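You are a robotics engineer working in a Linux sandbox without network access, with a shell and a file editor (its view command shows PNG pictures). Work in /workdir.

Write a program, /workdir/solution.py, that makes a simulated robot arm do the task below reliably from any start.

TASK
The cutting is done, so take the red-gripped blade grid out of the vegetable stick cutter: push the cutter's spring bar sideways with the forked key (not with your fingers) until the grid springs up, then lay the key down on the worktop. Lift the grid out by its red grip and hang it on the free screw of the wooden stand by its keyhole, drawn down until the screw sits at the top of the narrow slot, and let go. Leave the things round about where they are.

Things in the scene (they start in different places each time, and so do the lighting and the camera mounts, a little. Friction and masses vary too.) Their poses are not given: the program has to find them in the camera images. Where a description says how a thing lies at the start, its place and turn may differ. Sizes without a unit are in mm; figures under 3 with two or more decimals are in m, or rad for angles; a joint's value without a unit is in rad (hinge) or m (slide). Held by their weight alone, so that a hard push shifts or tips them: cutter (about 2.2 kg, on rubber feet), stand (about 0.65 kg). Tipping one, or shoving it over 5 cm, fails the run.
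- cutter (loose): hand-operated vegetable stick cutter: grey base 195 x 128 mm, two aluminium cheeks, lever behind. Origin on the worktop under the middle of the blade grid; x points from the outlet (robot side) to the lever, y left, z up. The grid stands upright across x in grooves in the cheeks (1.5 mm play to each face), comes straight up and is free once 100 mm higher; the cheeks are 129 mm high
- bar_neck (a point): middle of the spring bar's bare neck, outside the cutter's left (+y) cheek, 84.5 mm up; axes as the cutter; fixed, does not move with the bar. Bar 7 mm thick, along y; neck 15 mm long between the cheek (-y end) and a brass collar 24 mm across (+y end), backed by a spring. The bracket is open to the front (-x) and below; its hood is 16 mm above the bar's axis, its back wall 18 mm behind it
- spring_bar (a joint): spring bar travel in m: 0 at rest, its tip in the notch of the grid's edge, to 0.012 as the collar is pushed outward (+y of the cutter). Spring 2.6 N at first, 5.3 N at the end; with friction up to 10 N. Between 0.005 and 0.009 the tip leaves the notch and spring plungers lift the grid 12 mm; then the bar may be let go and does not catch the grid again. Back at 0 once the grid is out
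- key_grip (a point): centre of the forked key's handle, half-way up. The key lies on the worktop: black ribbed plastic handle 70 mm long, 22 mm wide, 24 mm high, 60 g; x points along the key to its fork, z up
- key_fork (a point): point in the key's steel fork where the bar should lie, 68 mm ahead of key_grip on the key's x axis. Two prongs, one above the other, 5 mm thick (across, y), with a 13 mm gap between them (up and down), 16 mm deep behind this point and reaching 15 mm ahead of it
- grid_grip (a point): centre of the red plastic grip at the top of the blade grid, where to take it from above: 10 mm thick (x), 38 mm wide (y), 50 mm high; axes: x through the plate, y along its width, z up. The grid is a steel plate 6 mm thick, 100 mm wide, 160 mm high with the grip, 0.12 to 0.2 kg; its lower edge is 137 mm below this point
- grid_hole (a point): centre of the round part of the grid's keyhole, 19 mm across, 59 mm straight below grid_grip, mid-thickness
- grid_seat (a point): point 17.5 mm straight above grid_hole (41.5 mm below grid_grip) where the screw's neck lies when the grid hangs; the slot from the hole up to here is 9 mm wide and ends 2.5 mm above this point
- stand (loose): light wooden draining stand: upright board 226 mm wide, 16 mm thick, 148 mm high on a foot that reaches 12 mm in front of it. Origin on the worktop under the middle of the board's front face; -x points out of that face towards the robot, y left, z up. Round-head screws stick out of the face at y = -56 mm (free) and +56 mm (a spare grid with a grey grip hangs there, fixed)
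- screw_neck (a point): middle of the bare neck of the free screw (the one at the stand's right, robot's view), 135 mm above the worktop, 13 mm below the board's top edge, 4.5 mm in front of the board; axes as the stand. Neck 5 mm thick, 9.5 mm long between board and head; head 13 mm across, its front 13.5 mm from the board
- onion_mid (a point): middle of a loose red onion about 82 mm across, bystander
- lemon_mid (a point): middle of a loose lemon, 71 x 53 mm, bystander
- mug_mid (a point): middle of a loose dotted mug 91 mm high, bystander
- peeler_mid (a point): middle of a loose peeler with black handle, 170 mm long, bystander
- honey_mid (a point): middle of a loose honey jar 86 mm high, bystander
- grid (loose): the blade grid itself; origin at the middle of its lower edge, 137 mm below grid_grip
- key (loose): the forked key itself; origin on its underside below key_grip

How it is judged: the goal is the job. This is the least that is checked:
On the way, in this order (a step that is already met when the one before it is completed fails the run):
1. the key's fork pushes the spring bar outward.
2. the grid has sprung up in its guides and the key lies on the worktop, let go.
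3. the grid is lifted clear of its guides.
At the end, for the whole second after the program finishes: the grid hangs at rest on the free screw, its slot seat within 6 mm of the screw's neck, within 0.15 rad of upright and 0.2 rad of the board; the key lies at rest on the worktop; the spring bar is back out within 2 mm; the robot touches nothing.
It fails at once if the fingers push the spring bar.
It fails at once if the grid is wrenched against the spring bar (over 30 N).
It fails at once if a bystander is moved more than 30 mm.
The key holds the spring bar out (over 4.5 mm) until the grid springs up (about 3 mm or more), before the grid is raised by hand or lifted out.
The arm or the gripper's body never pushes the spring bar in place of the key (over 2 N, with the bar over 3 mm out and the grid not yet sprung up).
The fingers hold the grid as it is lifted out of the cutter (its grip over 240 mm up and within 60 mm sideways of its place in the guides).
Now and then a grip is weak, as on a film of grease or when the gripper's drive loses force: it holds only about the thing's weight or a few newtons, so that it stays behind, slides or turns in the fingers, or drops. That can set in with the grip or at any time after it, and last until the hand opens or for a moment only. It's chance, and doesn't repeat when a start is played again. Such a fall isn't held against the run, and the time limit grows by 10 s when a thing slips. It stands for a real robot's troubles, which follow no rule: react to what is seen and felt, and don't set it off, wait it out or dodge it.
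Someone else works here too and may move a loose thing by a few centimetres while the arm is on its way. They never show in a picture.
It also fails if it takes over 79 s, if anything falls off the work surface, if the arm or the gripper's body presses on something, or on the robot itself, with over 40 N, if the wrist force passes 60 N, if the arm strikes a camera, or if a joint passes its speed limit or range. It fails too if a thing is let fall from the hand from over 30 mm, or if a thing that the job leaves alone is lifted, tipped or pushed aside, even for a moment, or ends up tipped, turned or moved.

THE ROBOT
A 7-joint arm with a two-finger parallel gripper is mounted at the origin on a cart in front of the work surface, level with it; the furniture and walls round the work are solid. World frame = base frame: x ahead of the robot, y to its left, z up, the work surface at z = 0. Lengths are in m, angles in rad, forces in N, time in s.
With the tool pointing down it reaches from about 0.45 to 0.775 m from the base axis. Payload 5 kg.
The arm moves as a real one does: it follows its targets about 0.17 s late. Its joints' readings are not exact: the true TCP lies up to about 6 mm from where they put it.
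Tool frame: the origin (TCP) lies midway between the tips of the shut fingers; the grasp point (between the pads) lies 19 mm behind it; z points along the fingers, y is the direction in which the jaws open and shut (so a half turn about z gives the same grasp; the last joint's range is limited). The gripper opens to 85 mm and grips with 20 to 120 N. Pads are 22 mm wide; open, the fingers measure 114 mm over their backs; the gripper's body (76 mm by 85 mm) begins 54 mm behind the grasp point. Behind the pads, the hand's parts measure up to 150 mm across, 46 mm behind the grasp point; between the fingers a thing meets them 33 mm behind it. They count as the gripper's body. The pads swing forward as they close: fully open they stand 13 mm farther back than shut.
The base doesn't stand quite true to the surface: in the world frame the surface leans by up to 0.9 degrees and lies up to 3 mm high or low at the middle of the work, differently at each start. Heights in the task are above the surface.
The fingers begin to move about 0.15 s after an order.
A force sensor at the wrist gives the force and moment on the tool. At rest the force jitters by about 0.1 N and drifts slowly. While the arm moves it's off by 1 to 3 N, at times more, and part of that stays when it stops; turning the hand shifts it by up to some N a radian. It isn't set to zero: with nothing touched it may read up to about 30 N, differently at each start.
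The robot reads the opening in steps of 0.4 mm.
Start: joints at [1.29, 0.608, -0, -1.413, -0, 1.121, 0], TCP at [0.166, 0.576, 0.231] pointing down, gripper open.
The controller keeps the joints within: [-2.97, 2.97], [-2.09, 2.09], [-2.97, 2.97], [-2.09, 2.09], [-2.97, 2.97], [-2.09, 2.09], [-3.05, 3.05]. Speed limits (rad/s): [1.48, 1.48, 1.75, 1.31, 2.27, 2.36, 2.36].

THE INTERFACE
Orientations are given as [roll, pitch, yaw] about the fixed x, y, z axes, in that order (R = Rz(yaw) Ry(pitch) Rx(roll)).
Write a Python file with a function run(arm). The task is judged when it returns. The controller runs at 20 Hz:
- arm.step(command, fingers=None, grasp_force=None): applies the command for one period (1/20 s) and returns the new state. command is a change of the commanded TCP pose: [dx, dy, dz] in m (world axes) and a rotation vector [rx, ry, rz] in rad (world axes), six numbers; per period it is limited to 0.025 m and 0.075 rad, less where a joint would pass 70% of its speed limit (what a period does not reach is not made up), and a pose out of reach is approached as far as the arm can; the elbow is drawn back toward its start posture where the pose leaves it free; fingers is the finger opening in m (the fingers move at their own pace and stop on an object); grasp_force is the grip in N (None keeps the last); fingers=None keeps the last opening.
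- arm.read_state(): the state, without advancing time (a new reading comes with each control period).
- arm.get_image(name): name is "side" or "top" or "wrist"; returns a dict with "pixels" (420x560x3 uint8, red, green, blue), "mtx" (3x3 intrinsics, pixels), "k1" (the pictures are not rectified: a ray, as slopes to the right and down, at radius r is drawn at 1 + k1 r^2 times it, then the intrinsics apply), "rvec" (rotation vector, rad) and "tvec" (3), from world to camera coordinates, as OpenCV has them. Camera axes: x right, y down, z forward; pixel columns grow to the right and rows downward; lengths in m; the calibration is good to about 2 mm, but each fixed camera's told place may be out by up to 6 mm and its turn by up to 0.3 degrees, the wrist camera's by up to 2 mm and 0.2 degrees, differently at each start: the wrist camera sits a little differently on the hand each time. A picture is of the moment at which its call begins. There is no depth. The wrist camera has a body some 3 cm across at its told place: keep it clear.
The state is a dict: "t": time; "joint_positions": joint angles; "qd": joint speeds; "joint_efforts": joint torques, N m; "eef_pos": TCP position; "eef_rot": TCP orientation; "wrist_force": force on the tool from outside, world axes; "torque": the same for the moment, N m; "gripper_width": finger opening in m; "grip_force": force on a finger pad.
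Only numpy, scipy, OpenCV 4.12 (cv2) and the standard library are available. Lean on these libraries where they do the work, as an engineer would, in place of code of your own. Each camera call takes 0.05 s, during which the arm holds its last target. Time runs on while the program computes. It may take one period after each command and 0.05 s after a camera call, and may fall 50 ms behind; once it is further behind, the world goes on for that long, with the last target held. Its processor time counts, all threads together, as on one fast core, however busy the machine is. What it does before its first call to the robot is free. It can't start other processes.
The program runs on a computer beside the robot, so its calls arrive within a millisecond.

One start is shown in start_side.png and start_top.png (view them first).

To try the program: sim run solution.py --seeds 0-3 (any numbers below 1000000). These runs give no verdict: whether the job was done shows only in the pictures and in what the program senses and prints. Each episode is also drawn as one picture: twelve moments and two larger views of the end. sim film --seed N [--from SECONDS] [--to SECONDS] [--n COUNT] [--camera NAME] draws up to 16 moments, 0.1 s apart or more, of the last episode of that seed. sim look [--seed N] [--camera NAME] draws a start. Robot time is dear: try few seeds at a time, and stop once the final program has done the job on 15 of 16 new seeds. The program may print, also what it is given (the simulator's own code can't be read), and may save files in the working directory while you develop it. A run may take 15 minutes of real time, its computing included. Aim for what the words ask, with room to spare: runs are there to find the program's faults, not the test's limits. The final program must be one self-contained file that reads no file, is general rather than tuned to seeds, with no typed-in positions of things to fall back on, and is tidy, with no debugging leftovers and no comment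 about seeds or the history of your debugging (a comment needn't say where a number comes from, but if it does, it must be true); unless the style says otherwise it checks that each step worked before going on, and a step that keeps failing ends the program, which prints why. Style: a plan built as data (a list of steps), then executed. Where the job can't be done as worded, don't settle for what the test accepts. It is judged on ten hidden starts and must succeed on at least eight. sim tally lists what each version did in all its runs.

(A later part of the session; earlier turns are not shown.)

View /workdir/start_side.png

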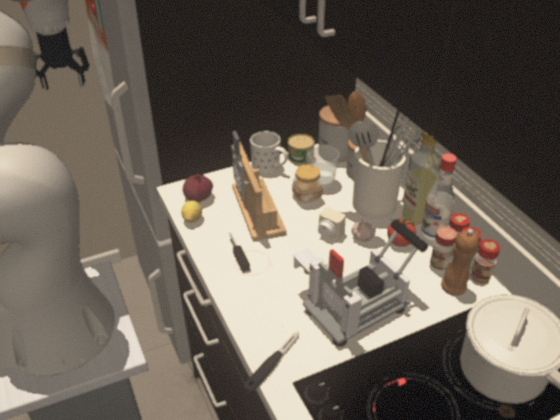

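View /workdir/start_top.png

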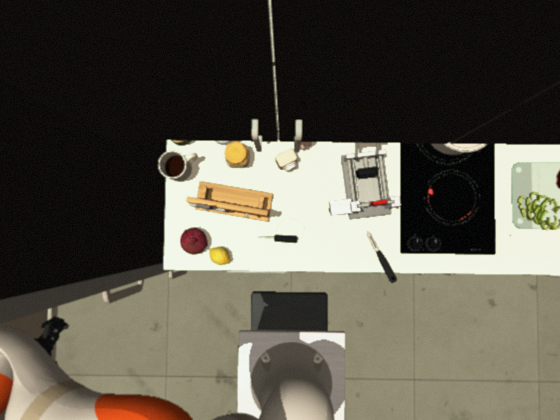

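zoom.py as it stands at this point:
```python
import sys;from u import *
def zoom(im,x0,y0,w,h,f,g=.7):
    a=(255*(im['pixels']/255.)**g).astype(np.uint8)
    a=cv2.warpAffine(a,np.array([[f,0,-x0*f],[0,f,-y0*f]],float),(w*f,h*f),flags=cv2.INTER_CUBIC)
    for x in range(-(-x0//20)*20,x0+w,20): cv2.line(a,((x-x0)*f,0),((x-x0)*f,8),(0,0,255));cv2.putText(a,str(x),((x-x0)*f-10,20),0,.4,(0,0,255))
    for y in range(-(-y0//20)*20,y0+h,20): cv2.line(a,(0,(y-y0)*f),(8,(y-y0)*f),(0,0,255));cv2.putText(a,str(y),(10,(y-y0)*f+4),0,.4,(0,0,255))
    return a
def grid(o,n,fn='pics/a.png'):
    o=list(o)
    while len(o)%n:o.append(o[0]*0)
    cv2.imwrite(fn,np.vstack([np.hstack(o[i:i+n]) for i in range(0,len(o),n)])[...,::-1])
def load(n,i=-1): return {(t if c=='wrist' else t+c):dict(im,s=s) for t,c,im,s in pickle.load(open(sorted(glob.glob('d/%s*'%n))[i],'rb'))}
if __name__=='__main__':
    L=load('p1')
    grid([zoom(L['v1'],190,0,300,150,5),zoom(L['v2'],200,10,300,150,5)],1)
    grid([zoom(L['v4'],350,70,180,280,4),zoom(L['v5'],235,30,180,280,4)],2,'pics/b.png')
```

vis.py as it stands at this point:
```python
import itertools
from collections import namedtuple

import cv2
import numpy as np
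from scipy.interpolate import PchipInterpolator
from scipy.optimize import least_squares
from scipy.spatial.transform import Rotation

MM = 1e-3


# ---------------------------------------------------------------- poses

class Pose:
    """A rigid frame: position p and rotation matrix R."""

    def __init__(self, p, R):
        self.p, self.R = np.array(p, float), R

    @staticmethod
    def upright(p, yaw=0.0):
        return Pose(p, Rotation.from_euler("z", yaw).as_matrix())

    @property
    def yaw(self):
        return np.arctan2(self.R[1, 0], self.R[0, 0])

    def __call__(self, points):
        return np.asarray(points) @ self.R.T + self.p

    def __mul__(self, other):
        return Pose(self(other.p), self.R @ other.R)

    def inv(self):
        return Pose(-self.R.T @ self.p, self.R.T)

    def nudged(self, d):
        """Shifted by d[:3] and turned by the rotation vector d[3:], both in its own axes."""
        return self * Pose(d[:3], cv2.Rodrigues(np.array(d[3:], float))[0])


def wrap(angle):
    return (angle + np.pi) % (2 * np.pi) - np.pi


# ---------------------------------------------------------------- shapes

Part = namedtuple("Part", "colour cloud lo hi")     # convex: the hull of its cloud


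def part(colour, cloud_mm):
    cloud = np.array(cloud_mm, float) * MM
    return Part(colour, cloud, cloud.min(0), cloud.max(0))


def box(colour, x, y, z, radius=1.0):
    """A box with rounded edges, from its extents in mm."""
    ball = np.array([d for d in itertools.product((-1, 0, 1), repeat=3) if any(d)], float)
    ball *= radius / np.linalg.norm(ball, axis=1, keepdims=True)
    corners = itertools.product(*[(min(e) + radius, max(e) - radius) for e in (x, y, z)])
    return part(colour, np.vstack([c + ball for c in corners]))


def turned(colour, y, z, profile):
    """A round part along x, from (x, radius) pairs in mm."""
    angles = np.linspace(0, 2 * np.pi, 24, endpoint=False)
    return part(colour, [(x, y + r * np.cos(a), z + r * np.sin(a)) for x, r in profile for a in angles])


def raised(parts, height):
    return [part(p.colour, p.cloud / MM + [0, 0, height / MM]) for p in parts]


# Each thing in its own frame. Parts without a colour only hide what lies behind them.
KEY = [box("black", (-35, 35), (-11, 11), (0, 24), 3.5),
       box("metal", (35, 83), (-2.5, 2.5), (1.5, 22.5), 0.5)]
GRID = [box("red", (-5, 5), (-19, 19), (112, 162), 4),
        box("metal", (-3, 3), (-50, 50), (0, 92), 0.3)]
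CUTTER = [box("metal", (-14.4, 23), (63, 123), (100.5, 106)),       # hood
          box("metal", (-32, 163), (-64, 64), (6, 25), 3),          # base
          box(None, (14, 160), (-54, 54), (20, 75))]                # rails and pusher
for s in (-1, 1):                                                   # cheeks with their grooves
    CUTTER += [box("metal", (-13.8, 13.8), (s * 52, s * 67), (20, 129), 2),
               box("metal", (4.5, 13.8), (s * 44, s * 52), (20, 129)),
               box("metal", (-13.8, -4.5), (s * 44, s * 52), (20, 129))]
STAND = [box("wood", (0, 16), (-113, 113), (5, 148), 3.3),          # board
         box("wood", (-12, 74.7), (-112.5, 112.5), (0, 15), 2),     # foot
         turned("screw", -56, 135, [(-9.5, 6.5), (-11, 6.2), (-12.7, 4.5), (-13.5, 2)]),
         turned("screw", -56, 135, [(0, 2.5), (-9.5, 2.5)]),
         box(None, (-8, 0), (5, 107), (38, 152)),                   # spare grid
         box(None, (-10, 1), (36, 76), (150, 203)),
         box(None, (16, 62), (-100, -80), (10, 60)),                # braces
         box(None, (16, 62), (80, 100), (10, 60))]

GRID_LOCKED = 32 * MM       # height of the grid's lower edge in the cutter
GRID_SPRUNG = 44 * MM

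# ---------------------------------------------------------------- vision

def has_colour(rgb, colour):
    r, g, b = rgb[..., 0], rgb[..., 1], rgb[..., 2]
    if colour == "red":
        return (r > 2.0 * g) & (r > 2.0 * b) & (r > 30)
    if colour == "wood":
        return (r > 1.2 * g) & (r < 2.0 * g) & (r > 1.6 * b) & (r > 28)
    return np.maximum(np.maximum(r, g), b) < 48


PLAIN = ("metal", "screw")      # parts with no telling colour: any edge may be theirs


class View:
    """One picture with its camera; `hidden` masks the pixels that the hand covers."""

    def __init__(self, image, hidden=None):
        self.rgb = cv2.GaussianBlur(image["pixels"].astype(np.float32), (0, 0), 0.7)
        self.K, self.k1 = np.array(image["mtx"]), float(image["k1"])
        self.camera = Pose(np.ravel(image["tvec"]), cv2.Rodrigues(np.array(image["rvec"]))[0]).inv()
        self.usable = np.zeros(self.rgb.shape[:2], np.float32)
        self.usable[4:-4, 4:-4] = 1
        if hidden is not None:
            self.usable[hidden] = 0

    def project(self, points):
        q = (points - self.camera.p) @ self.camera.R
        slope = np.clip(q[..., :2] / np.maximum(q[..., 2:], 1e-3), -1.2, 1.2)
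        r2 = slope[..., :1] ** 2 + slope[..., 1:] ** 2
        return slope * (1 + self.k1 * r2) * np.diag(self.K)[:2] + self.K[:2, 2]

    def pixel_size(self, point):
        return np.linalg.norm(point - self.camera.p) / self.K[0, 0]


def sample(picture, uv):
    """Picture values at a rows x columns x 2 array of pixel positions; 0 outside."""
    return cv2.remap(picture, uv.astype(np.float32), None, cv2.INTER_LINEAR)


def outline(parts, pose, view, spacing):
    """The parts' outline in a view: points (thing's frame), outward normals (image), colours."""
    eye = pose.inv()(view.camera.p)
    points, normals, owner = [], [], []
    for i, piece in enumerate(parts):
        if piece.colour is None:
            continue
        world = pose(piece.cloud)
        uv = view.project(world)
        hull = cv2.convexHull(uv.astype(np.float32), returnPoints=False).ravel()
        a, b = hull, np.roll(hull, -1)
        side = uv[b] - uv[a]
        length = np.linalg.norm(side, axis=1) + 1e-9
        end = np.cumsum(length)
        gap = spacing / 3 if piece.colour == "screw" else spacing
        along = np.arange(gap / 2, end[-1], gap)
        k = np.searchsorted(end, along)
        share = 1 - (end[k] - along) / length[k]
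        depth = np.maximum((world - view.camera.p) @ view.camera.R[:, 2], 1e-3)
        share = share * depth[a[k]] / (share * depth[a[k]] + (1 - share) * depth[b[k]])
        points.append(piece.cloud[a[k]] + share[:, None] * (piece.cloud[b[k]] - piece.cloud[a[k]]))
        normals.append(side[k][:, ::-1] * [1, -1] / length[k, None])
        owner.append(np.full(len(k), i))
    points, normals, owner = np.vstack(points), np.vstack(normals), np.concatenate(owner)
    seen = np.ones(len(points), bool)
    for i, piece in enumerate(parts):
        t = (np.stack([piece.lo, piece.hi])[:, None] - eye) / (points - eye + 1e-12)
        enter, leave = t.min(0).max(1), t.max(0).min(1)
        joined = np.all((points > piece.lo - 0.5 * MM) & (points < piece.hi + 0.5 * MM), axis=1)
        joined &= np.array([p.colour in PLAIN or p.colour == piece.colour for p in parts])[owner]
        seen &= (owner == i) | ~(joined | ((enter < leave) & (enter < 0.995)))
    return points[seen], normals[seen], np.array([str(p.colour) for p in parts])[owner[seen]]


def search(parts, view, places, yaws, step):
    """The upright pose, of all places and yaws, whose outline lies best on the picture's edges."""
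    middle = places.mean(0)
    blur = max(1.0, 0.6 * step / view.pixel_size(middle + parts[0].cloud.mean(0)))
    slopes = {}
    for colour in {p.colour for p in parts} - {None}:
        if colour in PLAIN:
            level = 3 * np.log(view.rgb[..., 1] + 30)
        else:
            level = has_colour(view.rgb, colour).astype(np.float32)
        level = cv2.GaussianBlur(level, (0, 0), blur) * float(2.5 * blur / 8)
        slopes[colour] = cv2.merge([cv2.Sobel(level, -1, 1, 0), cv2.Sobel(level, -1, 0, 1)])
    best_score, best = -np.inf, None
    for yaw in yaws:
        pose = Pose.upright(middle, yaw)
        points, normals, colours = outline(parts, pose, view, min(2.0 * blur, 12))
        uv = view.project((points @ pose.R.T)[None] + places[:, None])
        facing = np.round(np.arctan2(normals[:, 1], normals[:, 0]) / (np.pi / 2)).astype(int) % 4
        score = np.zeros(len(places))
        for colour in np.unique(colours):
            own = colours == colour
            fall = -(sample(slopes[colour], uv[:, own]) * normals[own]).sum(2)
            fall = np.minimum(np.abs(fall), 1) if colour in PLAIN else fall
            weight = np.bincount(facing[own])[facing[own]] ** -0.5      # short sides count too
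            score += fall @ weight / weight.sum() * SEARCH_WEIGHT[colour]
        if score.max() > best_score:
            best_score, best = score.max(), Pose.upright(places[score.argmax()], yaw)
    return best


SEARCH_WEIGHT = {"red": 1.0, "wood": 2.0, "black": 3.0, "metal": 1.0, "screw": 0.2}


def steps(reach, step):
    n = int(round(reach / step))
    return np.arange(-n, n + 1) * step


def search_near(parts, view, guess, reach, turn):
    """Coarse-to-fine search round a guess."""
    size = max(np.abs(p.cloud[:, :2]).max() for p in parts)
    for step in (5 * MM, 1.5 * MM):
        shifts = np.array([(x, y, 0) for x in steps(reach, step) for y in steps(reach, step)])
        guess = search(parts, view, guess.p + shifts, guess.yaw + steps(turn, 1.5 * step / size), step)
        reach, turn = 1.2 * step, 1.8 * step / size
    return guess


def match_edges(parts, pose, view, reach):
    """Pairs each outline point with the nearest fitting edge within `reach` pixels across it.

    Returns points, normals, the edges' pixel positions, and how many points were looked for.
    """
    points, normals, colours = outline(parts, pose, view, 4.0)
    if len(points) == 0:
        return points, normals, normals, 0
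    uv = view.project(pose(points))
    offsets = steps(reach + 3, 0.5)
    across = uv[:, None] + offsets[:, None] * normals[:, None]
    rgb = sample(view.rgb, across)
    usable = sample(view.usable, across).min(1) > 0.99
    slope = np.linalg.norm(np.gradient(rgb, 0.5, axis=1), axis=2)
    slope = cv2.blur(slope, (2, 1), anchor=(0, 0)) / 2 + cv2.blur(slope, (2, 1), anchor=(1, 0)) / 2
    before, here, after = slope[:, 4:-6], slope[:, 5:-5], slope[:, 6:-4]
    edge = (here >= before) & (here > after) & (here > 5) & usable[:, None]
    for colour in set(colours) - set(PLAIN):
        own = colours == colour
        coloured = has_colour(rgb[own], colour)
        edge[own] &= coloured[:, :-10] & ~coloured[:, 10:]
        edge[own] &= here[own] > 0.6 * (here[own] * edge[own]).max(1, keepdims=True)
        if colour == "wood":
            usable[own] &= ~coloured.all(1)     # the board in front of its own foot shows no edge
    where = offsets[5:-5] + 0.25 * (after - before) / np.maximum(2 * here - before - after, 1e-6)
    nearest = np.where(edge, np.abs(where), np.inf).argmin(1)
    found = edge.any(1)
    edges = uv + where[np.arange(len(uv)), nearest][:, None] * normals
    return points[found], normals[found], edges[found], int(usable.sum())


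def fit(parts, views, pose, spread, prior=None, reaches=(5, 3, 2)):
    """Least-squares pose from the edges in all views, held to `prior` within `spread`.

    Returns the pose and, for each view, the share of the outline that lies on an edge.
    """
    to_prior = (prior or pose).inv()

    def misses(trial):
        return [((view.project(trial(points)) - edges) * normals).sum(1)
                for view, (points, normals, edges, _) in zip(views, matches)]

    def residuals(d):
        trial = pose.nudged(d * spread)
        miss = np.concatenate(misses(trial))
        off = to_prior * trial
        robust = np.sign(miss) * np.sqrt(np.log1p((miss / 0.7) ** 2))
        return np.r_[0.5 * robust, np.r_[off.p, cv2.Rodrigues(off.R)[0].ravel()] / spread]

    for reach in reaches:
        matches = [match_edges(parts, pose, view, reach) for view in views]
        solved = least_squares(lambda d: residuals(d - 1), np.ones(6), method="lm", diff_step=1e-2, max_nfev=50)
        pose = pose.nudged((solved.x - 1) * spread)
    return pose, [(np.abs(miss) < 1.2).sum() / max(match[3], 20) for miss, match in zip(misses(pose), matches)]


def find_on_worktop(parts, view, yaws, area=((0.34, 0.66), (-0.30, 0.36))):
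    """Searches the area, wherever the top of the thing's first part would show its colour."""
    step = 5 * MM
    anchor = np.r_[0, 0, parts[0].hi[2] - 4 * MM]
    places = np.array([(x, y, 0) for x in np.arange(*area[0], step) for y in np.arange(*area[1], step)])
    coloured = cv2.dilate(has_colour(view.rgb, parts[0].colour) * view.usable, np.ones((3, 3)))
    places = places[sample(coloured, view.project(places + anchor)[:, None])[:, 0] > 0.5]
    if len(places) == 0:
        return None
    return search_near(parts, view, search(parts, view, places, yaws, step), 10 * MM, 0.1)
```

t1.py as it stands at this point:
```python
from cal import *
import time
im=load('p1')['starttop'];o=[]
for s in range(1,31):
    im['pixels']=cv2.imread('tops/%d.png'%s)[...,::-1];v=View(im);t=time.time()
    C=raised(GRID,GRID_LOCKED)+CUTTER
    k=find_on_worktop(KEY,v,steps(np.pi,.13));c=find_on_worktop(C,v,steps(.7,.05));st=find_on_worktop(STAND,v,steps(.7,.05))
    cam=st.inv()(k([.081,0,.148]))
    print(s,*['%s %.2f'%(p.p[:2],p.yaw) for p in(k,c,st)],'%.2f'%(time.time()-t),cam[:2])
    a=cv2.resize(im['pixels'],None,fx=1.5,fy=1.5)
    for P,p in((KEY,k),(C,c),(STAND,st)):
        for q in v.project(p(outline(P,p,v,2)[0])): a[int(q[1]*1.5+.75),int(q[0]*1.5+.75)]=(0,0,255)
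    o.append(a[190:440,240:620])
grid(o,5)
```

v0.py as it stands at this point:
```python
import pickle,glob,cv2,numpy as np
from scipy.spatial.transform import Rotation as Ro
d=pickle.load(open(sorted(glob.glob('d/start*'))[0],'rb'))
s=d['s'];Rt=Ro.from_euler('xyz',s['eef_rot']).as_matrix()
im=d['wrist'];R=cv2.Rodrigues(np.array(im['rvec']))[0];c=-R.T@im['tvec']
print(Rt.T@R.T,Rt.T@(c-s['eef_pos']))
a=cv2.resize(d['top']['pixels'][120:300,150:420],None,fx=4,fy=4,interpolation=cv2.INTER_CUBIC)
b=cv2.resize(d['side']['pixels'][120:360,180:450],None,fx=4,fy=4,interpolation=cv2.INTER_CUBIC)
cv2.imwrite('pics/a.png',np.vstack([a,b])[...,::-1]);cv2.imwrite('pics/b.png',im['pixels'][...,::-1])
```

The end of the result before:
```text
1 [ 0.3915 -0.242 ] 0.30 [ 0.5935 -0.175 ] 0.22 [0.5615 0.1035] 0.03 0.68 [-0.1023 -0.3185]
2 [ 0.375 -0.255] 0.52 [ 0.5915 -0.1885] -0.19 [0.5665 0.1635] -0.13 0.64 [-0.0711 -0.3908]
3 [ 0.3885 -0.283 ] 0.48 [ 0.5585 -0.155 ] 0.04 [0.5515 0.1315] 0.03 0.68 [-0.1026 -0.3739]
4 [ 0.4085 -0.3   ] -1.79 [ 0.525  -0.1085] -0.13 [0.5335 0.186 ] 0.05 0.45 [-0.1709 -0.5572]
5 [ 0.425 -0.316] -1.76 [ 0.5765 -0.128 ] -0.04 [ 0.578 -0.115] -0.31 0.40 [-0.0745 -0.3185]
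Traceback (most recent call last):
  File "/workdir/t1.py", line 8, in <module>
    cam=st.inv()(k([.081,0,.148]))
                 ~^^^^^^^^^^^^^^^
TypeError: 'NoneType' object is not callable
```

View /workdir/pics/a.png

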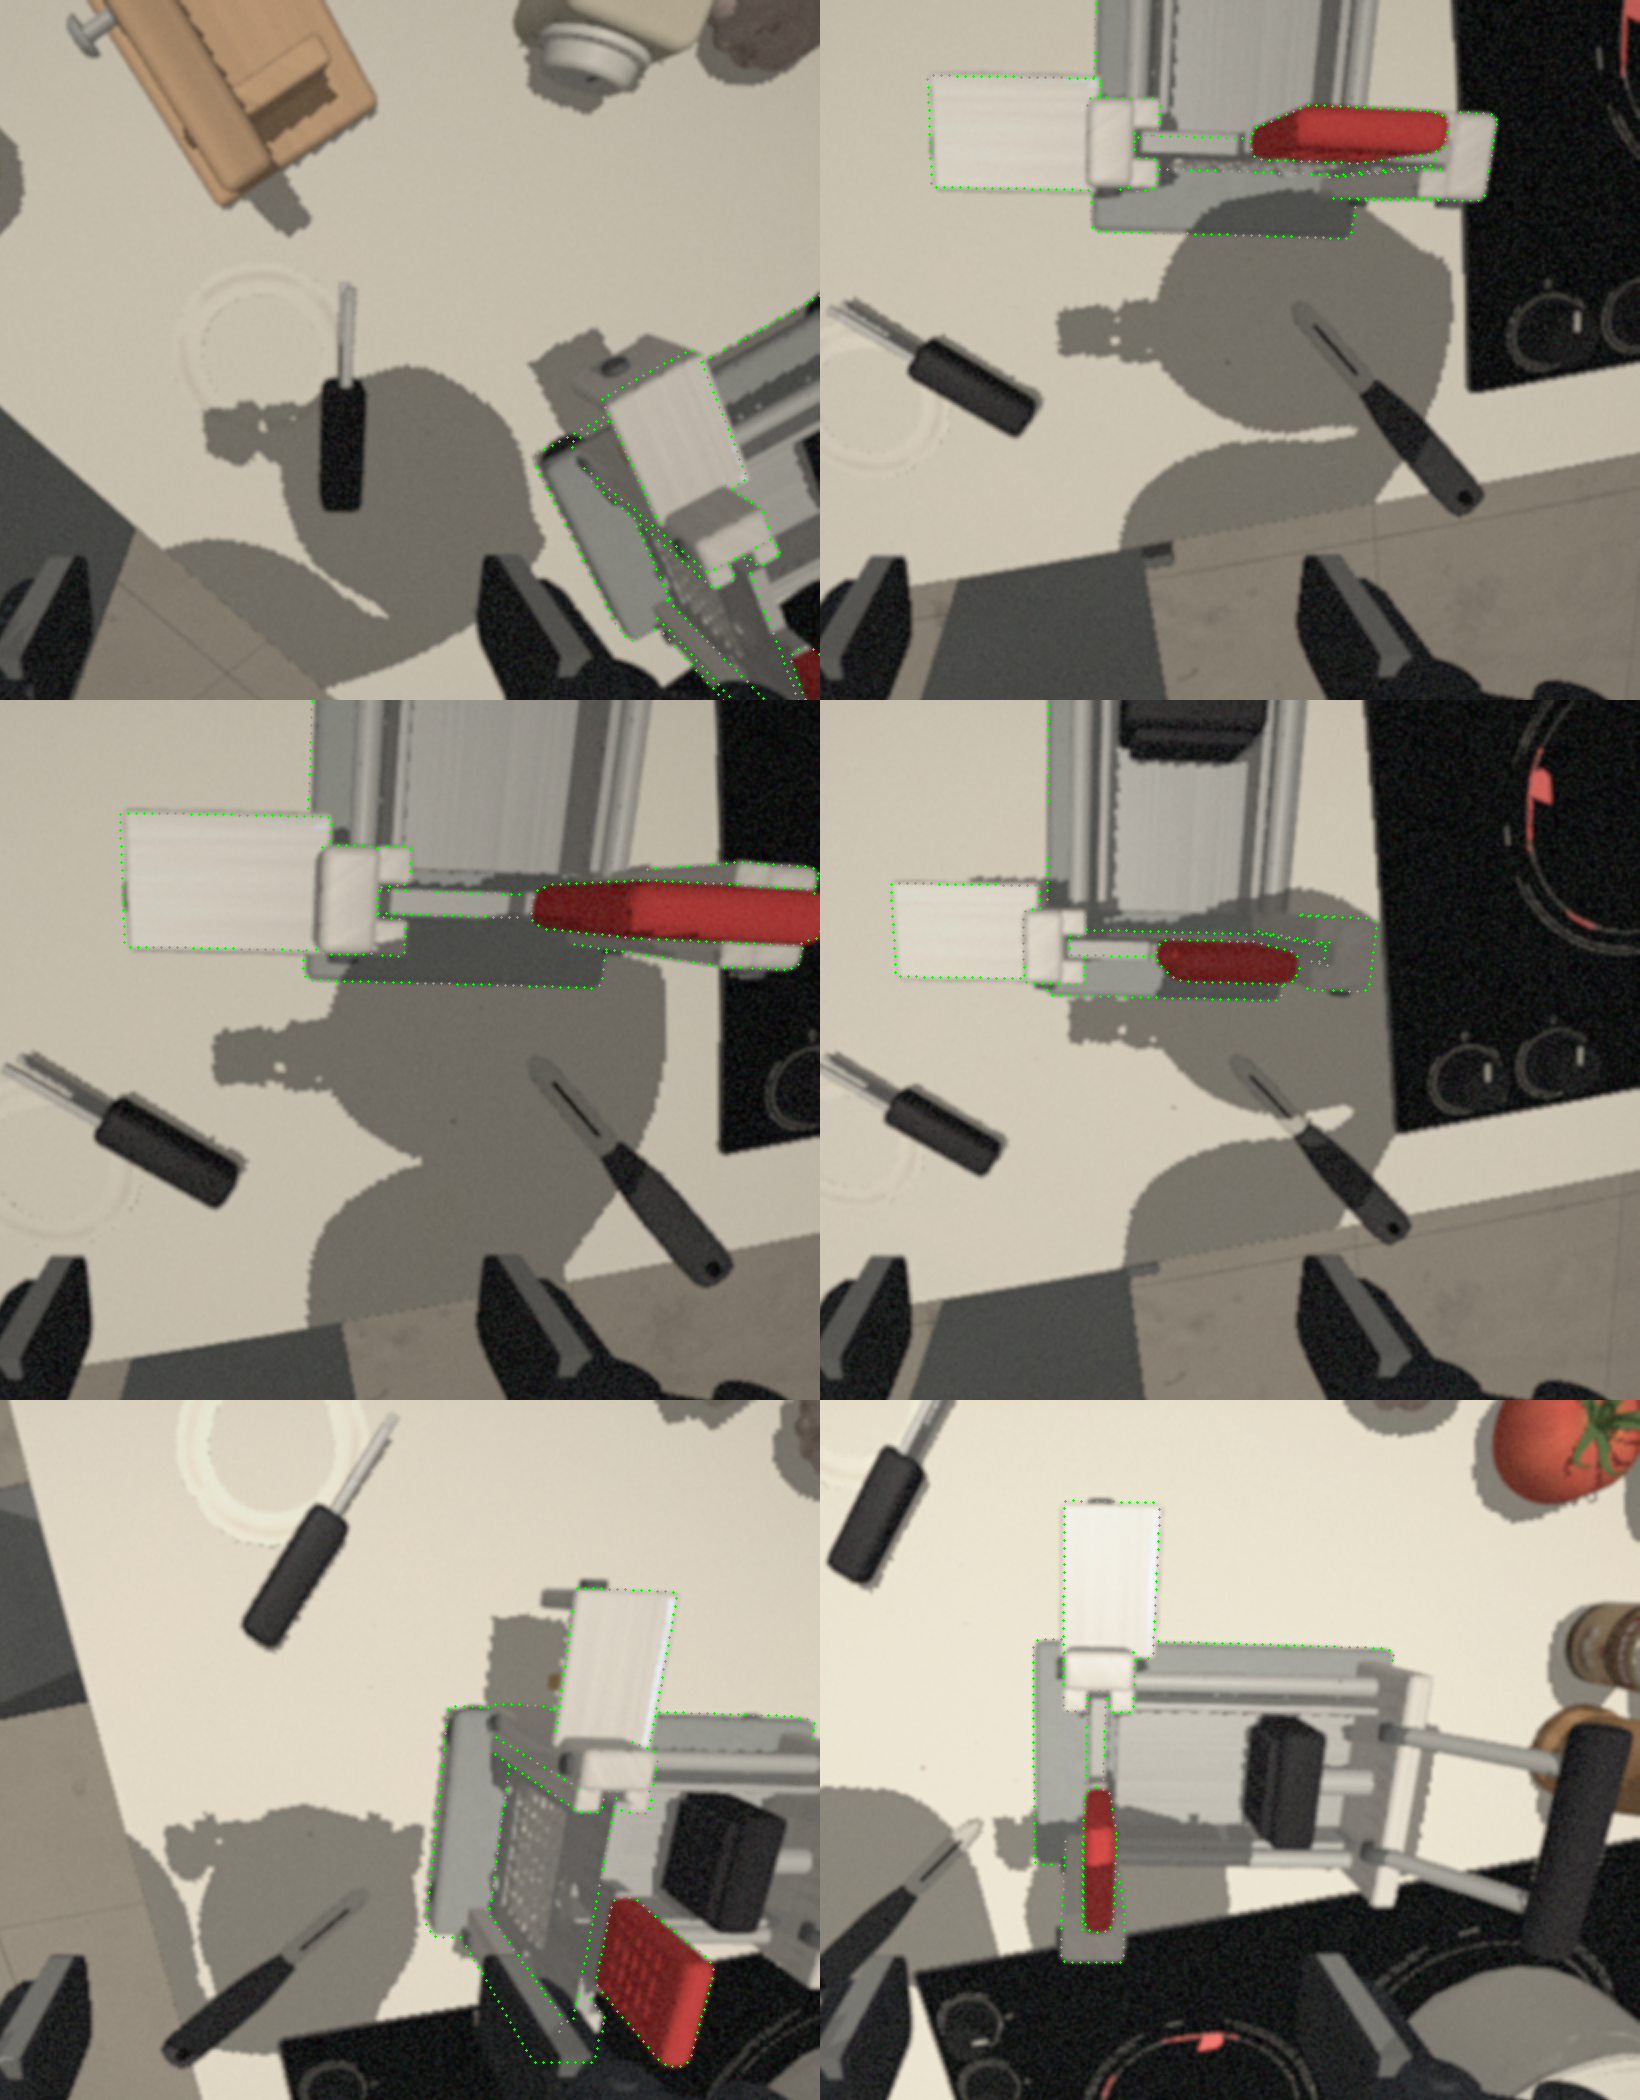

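```bash
cd /workdir; python3 -c "
from zoom import *
o=[cv2.imread('tops/%d.png'%s)[...,::-1] for s in range(1,31)];print(o[0].shape)
grid([cv2.resize(a,(840,630))[170:440,220:620] for a in o],5)"
```

View /workdir/pics/a.png

```text
(420, 560, 3)
```

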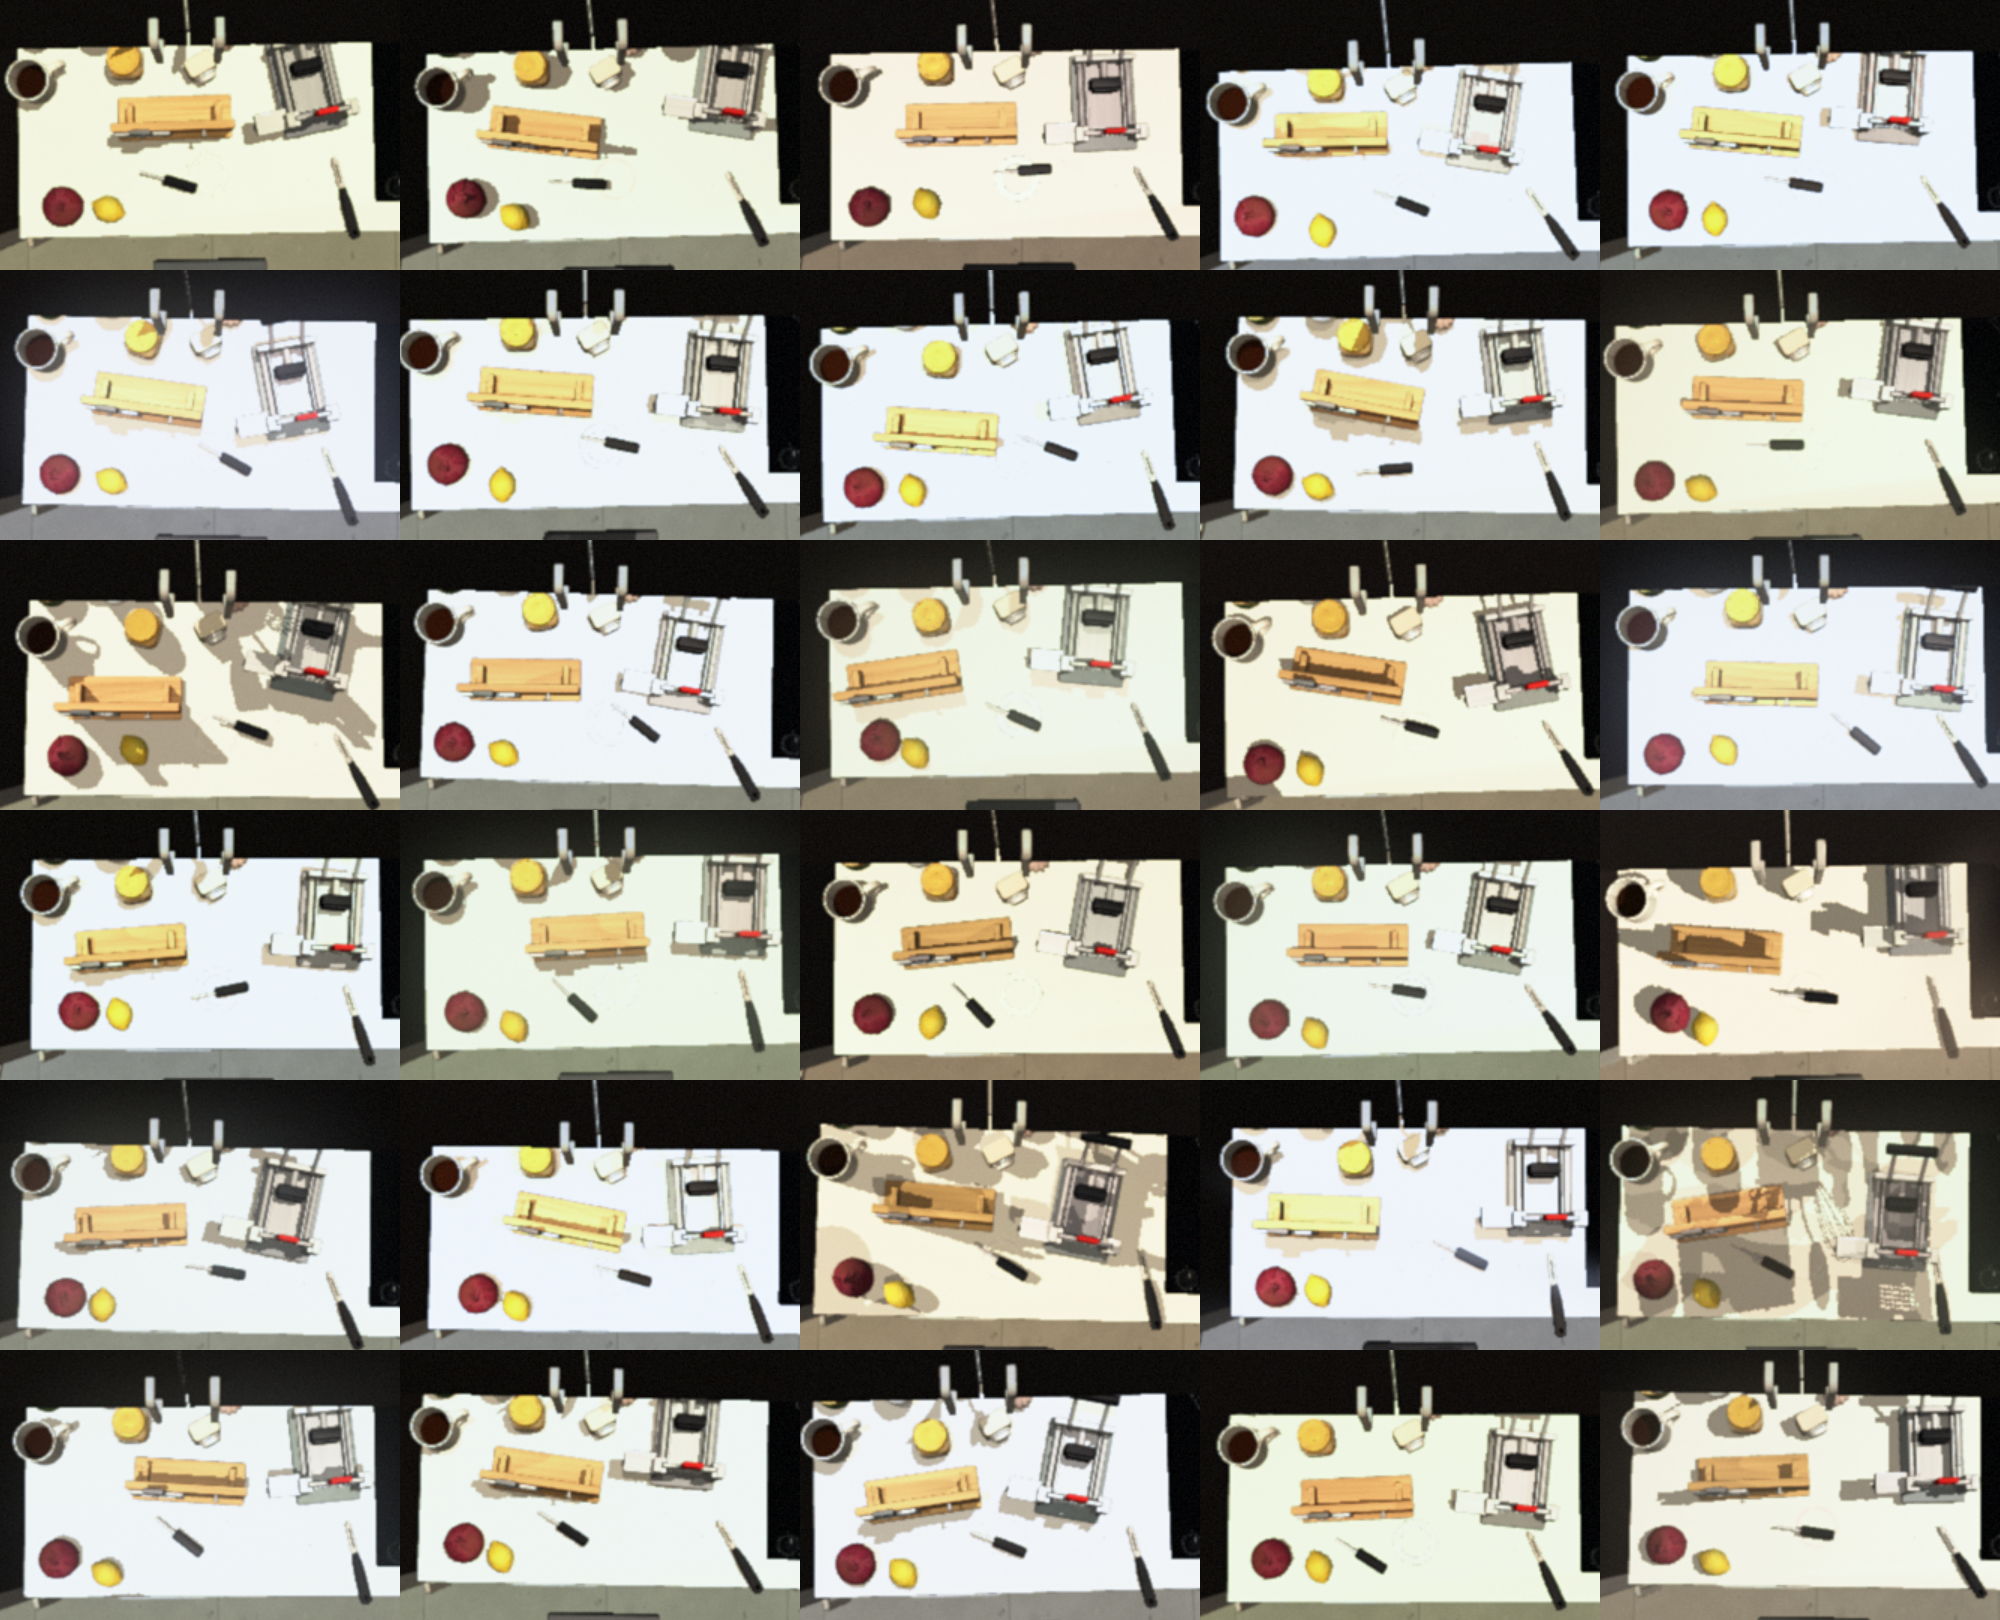

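```bash
cd /workdir; python3 - <<'E'
s=open('vis.py').read()
a=s.index('def has_colour');b=s.index('PLAIN =')
s=s[:a]+'''def has_colour(rgb, colour):
    r, g, b = rgb[..., 0], rgb[..., 1], rgb[..., 2]
    if colour == "red":
        return (r > 1.7 * g + 5) & (r > 1.7 * b + 5) & (g - b < 0.2 * (r - b))
    return (r > 1.28 * b + 3) & (g - b > 0.22 * (r - b))        # wood


'''+s[b:]
s=s.replace('''        self.K, self.k1 =''','''        few = self.rgb[::6, ::6].reshape(-1, 3)
        white = np.median(few[few.min(1) >= np.percentile(few.min(1), 85)], axis=0)
        self.rgb *= white.mean() / white        # the worktop is the white reference
        self.K, self.k1 =''')
s=s.replace('''        else:
            level = has_colour''','''        elif colour == "black":
            level = -0.8 * np.log(view.rgb[..., 0] + 25)
        else:
            level = has_colour''')
a=s.index('        facing = np.round');b=s.index('        if score.max() > best')
s=s[:a]+'''        ahead = np.diff(view.project(pose([(0, 0, 0), (0.01, 0, 0)])), axis=0)[0]
        bearing = np.arctan2(normals[:, 1], normals[:, 0]) - np.arctan2(ahead[1], ahead[0])
        facing = np.round(bearing / (np.pi / 2)).astype(int) % 4
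        score = np.zeros(len(places))
        for colour in np.unique(colours):
            own = colours == colour
            fall = -np.einsum("ijk,jk->ij", sample(slopes[colour], uv[:, own]), normals[own])
            fall = np.minimum(np.abs(fall) if colour in PLAIN else fall, 1)
            weight = np.bincount(facing[own])[facing[own]] ** -0.5      # short sides count too
            score += fall @ weight / weight.sum() * SEARCH_WEIGHT[colour]
            if colour == "black":                   # other dark handles are longer: demand every side
                score += 3 * np.min([fall[:, facing[own] == f].mean(1) for f in set(facing[own])], axis=0)
'''+s[b:]
s=s.replace('''cv2.Sobel(level, -1, 0, 1)])''','''cv2.Sobel(level, -1, 0, 1)]) * view.usable[..., None]''')
s=s.replace('''        coloured = has_colour(rgb[own], colour)
        edge[own] &= coloured[:, :-10] & ~coloured[:, 10:]
        edge[own] &= here[own] > 0.6 * (here[own] * edge[own]).max(1, keepdims=True)
        if colour == "wood":
            usable[own] &= ~coloured.all(1)     # the board in front of its own foot shows no edge
''','''        if colour == "black":
            level = rgb[own, :, 0]
            dark = np.percentile(level.min(1), 80) + 18
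            edge[own] &= (level[:, :-10] < dark) & (level[:, 10:] > 1.3 * level[:, :-10] + 8)
        else:
            coloured = has_colour(rgb[own], colour)
            edge[own] &= coloured[:, :-10] & ~coloured[:, 10:]
        edge[own] &= here[own] > 0.5 * (here[own] * edge[own]).max(1, keepdims=True)
        if colour == "wood":
            usable[own] &= ~coloured.all(1)     # the board in front of its own foot shows no edge
''')
a=s.index('def find_on_worktop')
s=s[:a]+'''def find_on_worktop(parts, view, yaws, others=()):
    """Searches the free worktop, wherever the top of the thing's first part would show its colour."""
    step = 5 * MM
    places = np.array([(x, y, 0) for x in np.arange(*WORKTOP_X, step) for y in np.arange(*WORKTOP_Y, step)])
    if parts[0].colour == "black":
        level = view.rgb[..., 0]
        width = int(0.05 / view.pixel_size(places.mean(0)))
        coloured = level < 0.65 * cv2.morphologyEx(level, cv2.MORPH_CLOSE, np.ones((width, width)))
    else:
        coloured = has_colour(view.rgb, parts[0].colour)
    coloured = cv2.dilate(coloured * view.usable, np.ones((3, 3)))
    tops = places + [0, 0, parts[0].hi[2] - 4 * MM]
    places = places[sample(coloured, view.project(tops)[:, None])[:, 0] > 0.5]
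    for other_parts, other_pose in others:
        places = places[distance(other_parts, other_pose, places + [0, 0, 0.01]) > 0.01]
    if len(places) == 0:
        return None
    return search_near(parts, view, search(parts, view, places, yaws, step), 10 * MM, 0.1)


def distance(parts, pose, points):
    """Distance of each point from the nearest of the parts' bounding boxes."""
    local = pose.inv()(points)
    return np.min([np.linalg.norm(local - np.clip(local, p.lo, p.hi), axis=1) for p in parts], axis=0)
'''
s=s.replace('MM = 1e-3\n','MM = 1e-3\nWORKTOP_X, WORKTOP_Y = (0.34, 0.64), (-0.29, 0.36)      # the free part, between fridge and hob\n')
open('vis.py','w').write(s)
t=open('t1.py').read()
t=t.replace("k=find_on_worktop(KEY,v,steps(np.pi,.13));","").replace("    cam=","    k=find_on_worktop(KEY,v,steps(np.pi,.13),[(C,c),(STAND,st)])\n    cam=")
open('t1.py','w').write(t)
E
python3 t1.py; python3 -c "
from zoom import *
L=load('p1');grid([zoom(L['starttop'],245,120,80,60,10,.5),zoom(L['startside'],270,0,80,60,10,.5)],2,'pics/b.png')"
```

View /workdir/pics/a.png

View /workdir/pics/b.png

```text
1 [0.4615 0.0915] 1.30 [ 0.5935 -0.1765] 0.23 [0.562 0.1  ] 0.05 0.69 [-0.0753  0.0734]
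2 [0.463 0.073] 1.51 [ 0.5915 -0.1885] -0.18 [0.535 0.165] -0.10 0.69 [-0.0653 -0.0178]
3 [ 0.3855 -0.278 ] 0.53 [ 0.5585 -0.155 ] 0.04 [0.55 0.13] 0.03 0.67 [-0.1058 -0.3637]
4 [0.4185 0.0265] 1.17 [ 0.525  -0.1085] -0.14 [0.53   0.1885] 0.04 0.74 [-0.0833 -0.0842]
5 [0.46 0.04] 1.40 [ 0.5765 -0.128 ] -0.04 [0.535  0.1635] -0.08 0.72 [-0.0578 -0.0484]
6 [ 0.358 -0.24 ] 0.35 [ 0.53 -0.14] 0.19 [0.5385 0.16  ] -0.13 0.61 [-0.0554 -0.3823]
7 [0.48   0.0085] -1.82 [ 0.54 -0.18] -0.04 [0.5535 0.183 ] -0.07 0.71 [-0.0756 -0.2589]
8 [ 0.467 -0.07 ] 1.26 [ 0.5615 -0.165 ] 0.18 [0.4765 0.1715] -0.07 0.69 [ 0.0267 -0.1629]
9 [0.433 0.06 ] 1.63 [ 0.5615 -0.1865] 0.13 [0.5385 0.125 ] -0.18 0.75 [-0.1111 -0.0041]
10 [ 0.38   -0.2535] 0.43 [ 0.5685 -0.1665] -0.09 [0.5415 0.1585] -0.03 0.66 [-0.0763 -0.381 ]
11 [ 0.45   -0.0515] 1.25 [ 0.555  -0.1565] -0.22 [0.4815 0.2015] 0.00 0.79 [-0.0061 -0.1761]
12 [ 0.4515 -0.0365] -2.26 [ 0.5215 -0.1115] -0.14 [0.52  0.203] -0.02 0.64 [-0.1142 -0.3041]
13 [ 0.3895 -0.2635] 0.42 [ 0.57 -0.13] -0.09 [0.5215 0.24  ] 0.15 0.71 [-0.1276 -0.4567]
14 [0.452  0.0085] 1.27 [ 0.5335 -0.1935] 0.20 [0.5285 0.1615] -0.15 0.78 [-0.0408 -0.0826]
15 [ 0.4285 -0.0785] 0.85 [ 0.5265 -0.205 ] -0.08 [0.5115 0.13  ] -0.02 0.58 [-0.0264 -0.1484]
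16 [ 0.4715 -0.0115] 1.78 [ 0.5465 -0.205 ] -0.05 [0.52  0.188] 0.08 0.78 [-0.075  -0.1147]
17 [0.4335 0.0865] 0.82 [ 0.57   -0.2135] -0.03 [0.545  0.0735] 0.07 0.70 [-0.0508  0.0757]
18 [0.4235 0.0915] 0.75 [ 0.54   -0.1385] -0.20 [0.532 0.135] 0.10 0.79 [-0.048   0.0168]
19 [0.4685 0.0335] 1.40 [ 0.543 -0.13 ] -0.17 [0.53   0.1465] 0.00 0.70 [-0.048  -0.0331]
20 [0.455 0.01 ] 1.48 [ 0.5685 -0.1885] 0.02 [0.5185 0.203 ] -0.07 0.78 [-0.0485 -0.116 ]
21 [ 0.445 -0.005] 1.34 [ 0.5085 -0.108 ] -0.17 [0.5065 0.1885] 0.05 0.66 [-0.0486 -0.1124]
22 [ 0.435 -0.017] 1.27 [ 0.5165 -0.1515] 0.06 [0.515 0.12 ] -0.18 0.77 [-0.0446 -0.0687]
23 [0.4535 0.027 ] 1.01 [ 0.5065 -0.1065] -0.19 [0.548 0.177] -0.08 0.73 [-0.0449 -0.0852]
24 [ 0.358  -0.2635] 0.13 [ 0.5465 -0.2265] 0.02 [0.5235 0.2065] -0.04 0.71 [-0.0668 -0.4625]
25 [0.4535 0.095 ] -2.13 [ 0.4835 -0.14  ] -0.05 [0.5315 0.1885] 0.15 0.70 [-0.1441 -0.142 ]
26 [0.4435 0.075 ] 0.94 [ 0.56   -0.2015] 0.10 [0.538 0.075] -0.05 0.65 [-0.0497  0.0629]
27 [0.462  0.1065] 1.01 [ 0.585 -0.115] -0.05 [0.5485 0.165 ] -0.15 0.69 [-0.0447  0.0036]
28 [0.4365 0.032 ] 1.17 [ 0.5265 -0.0865] -0.15 [0.5085 0.2015] 0.15 0.72 [-0.0541 -0.0878]
29 [0.4085 0.1085] 0.99 [ 0.5085 -0.1735] -0.11 [0.5015 0.1365] 0.05 0.71 [-0.0462  0.0419]
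30 [0.465 0.017] 1.40 [ 0.5585 -0.212 ] 0.02 [0.545  0.1435] 0.05 0.62 [-0.0687 -0.0433]
```

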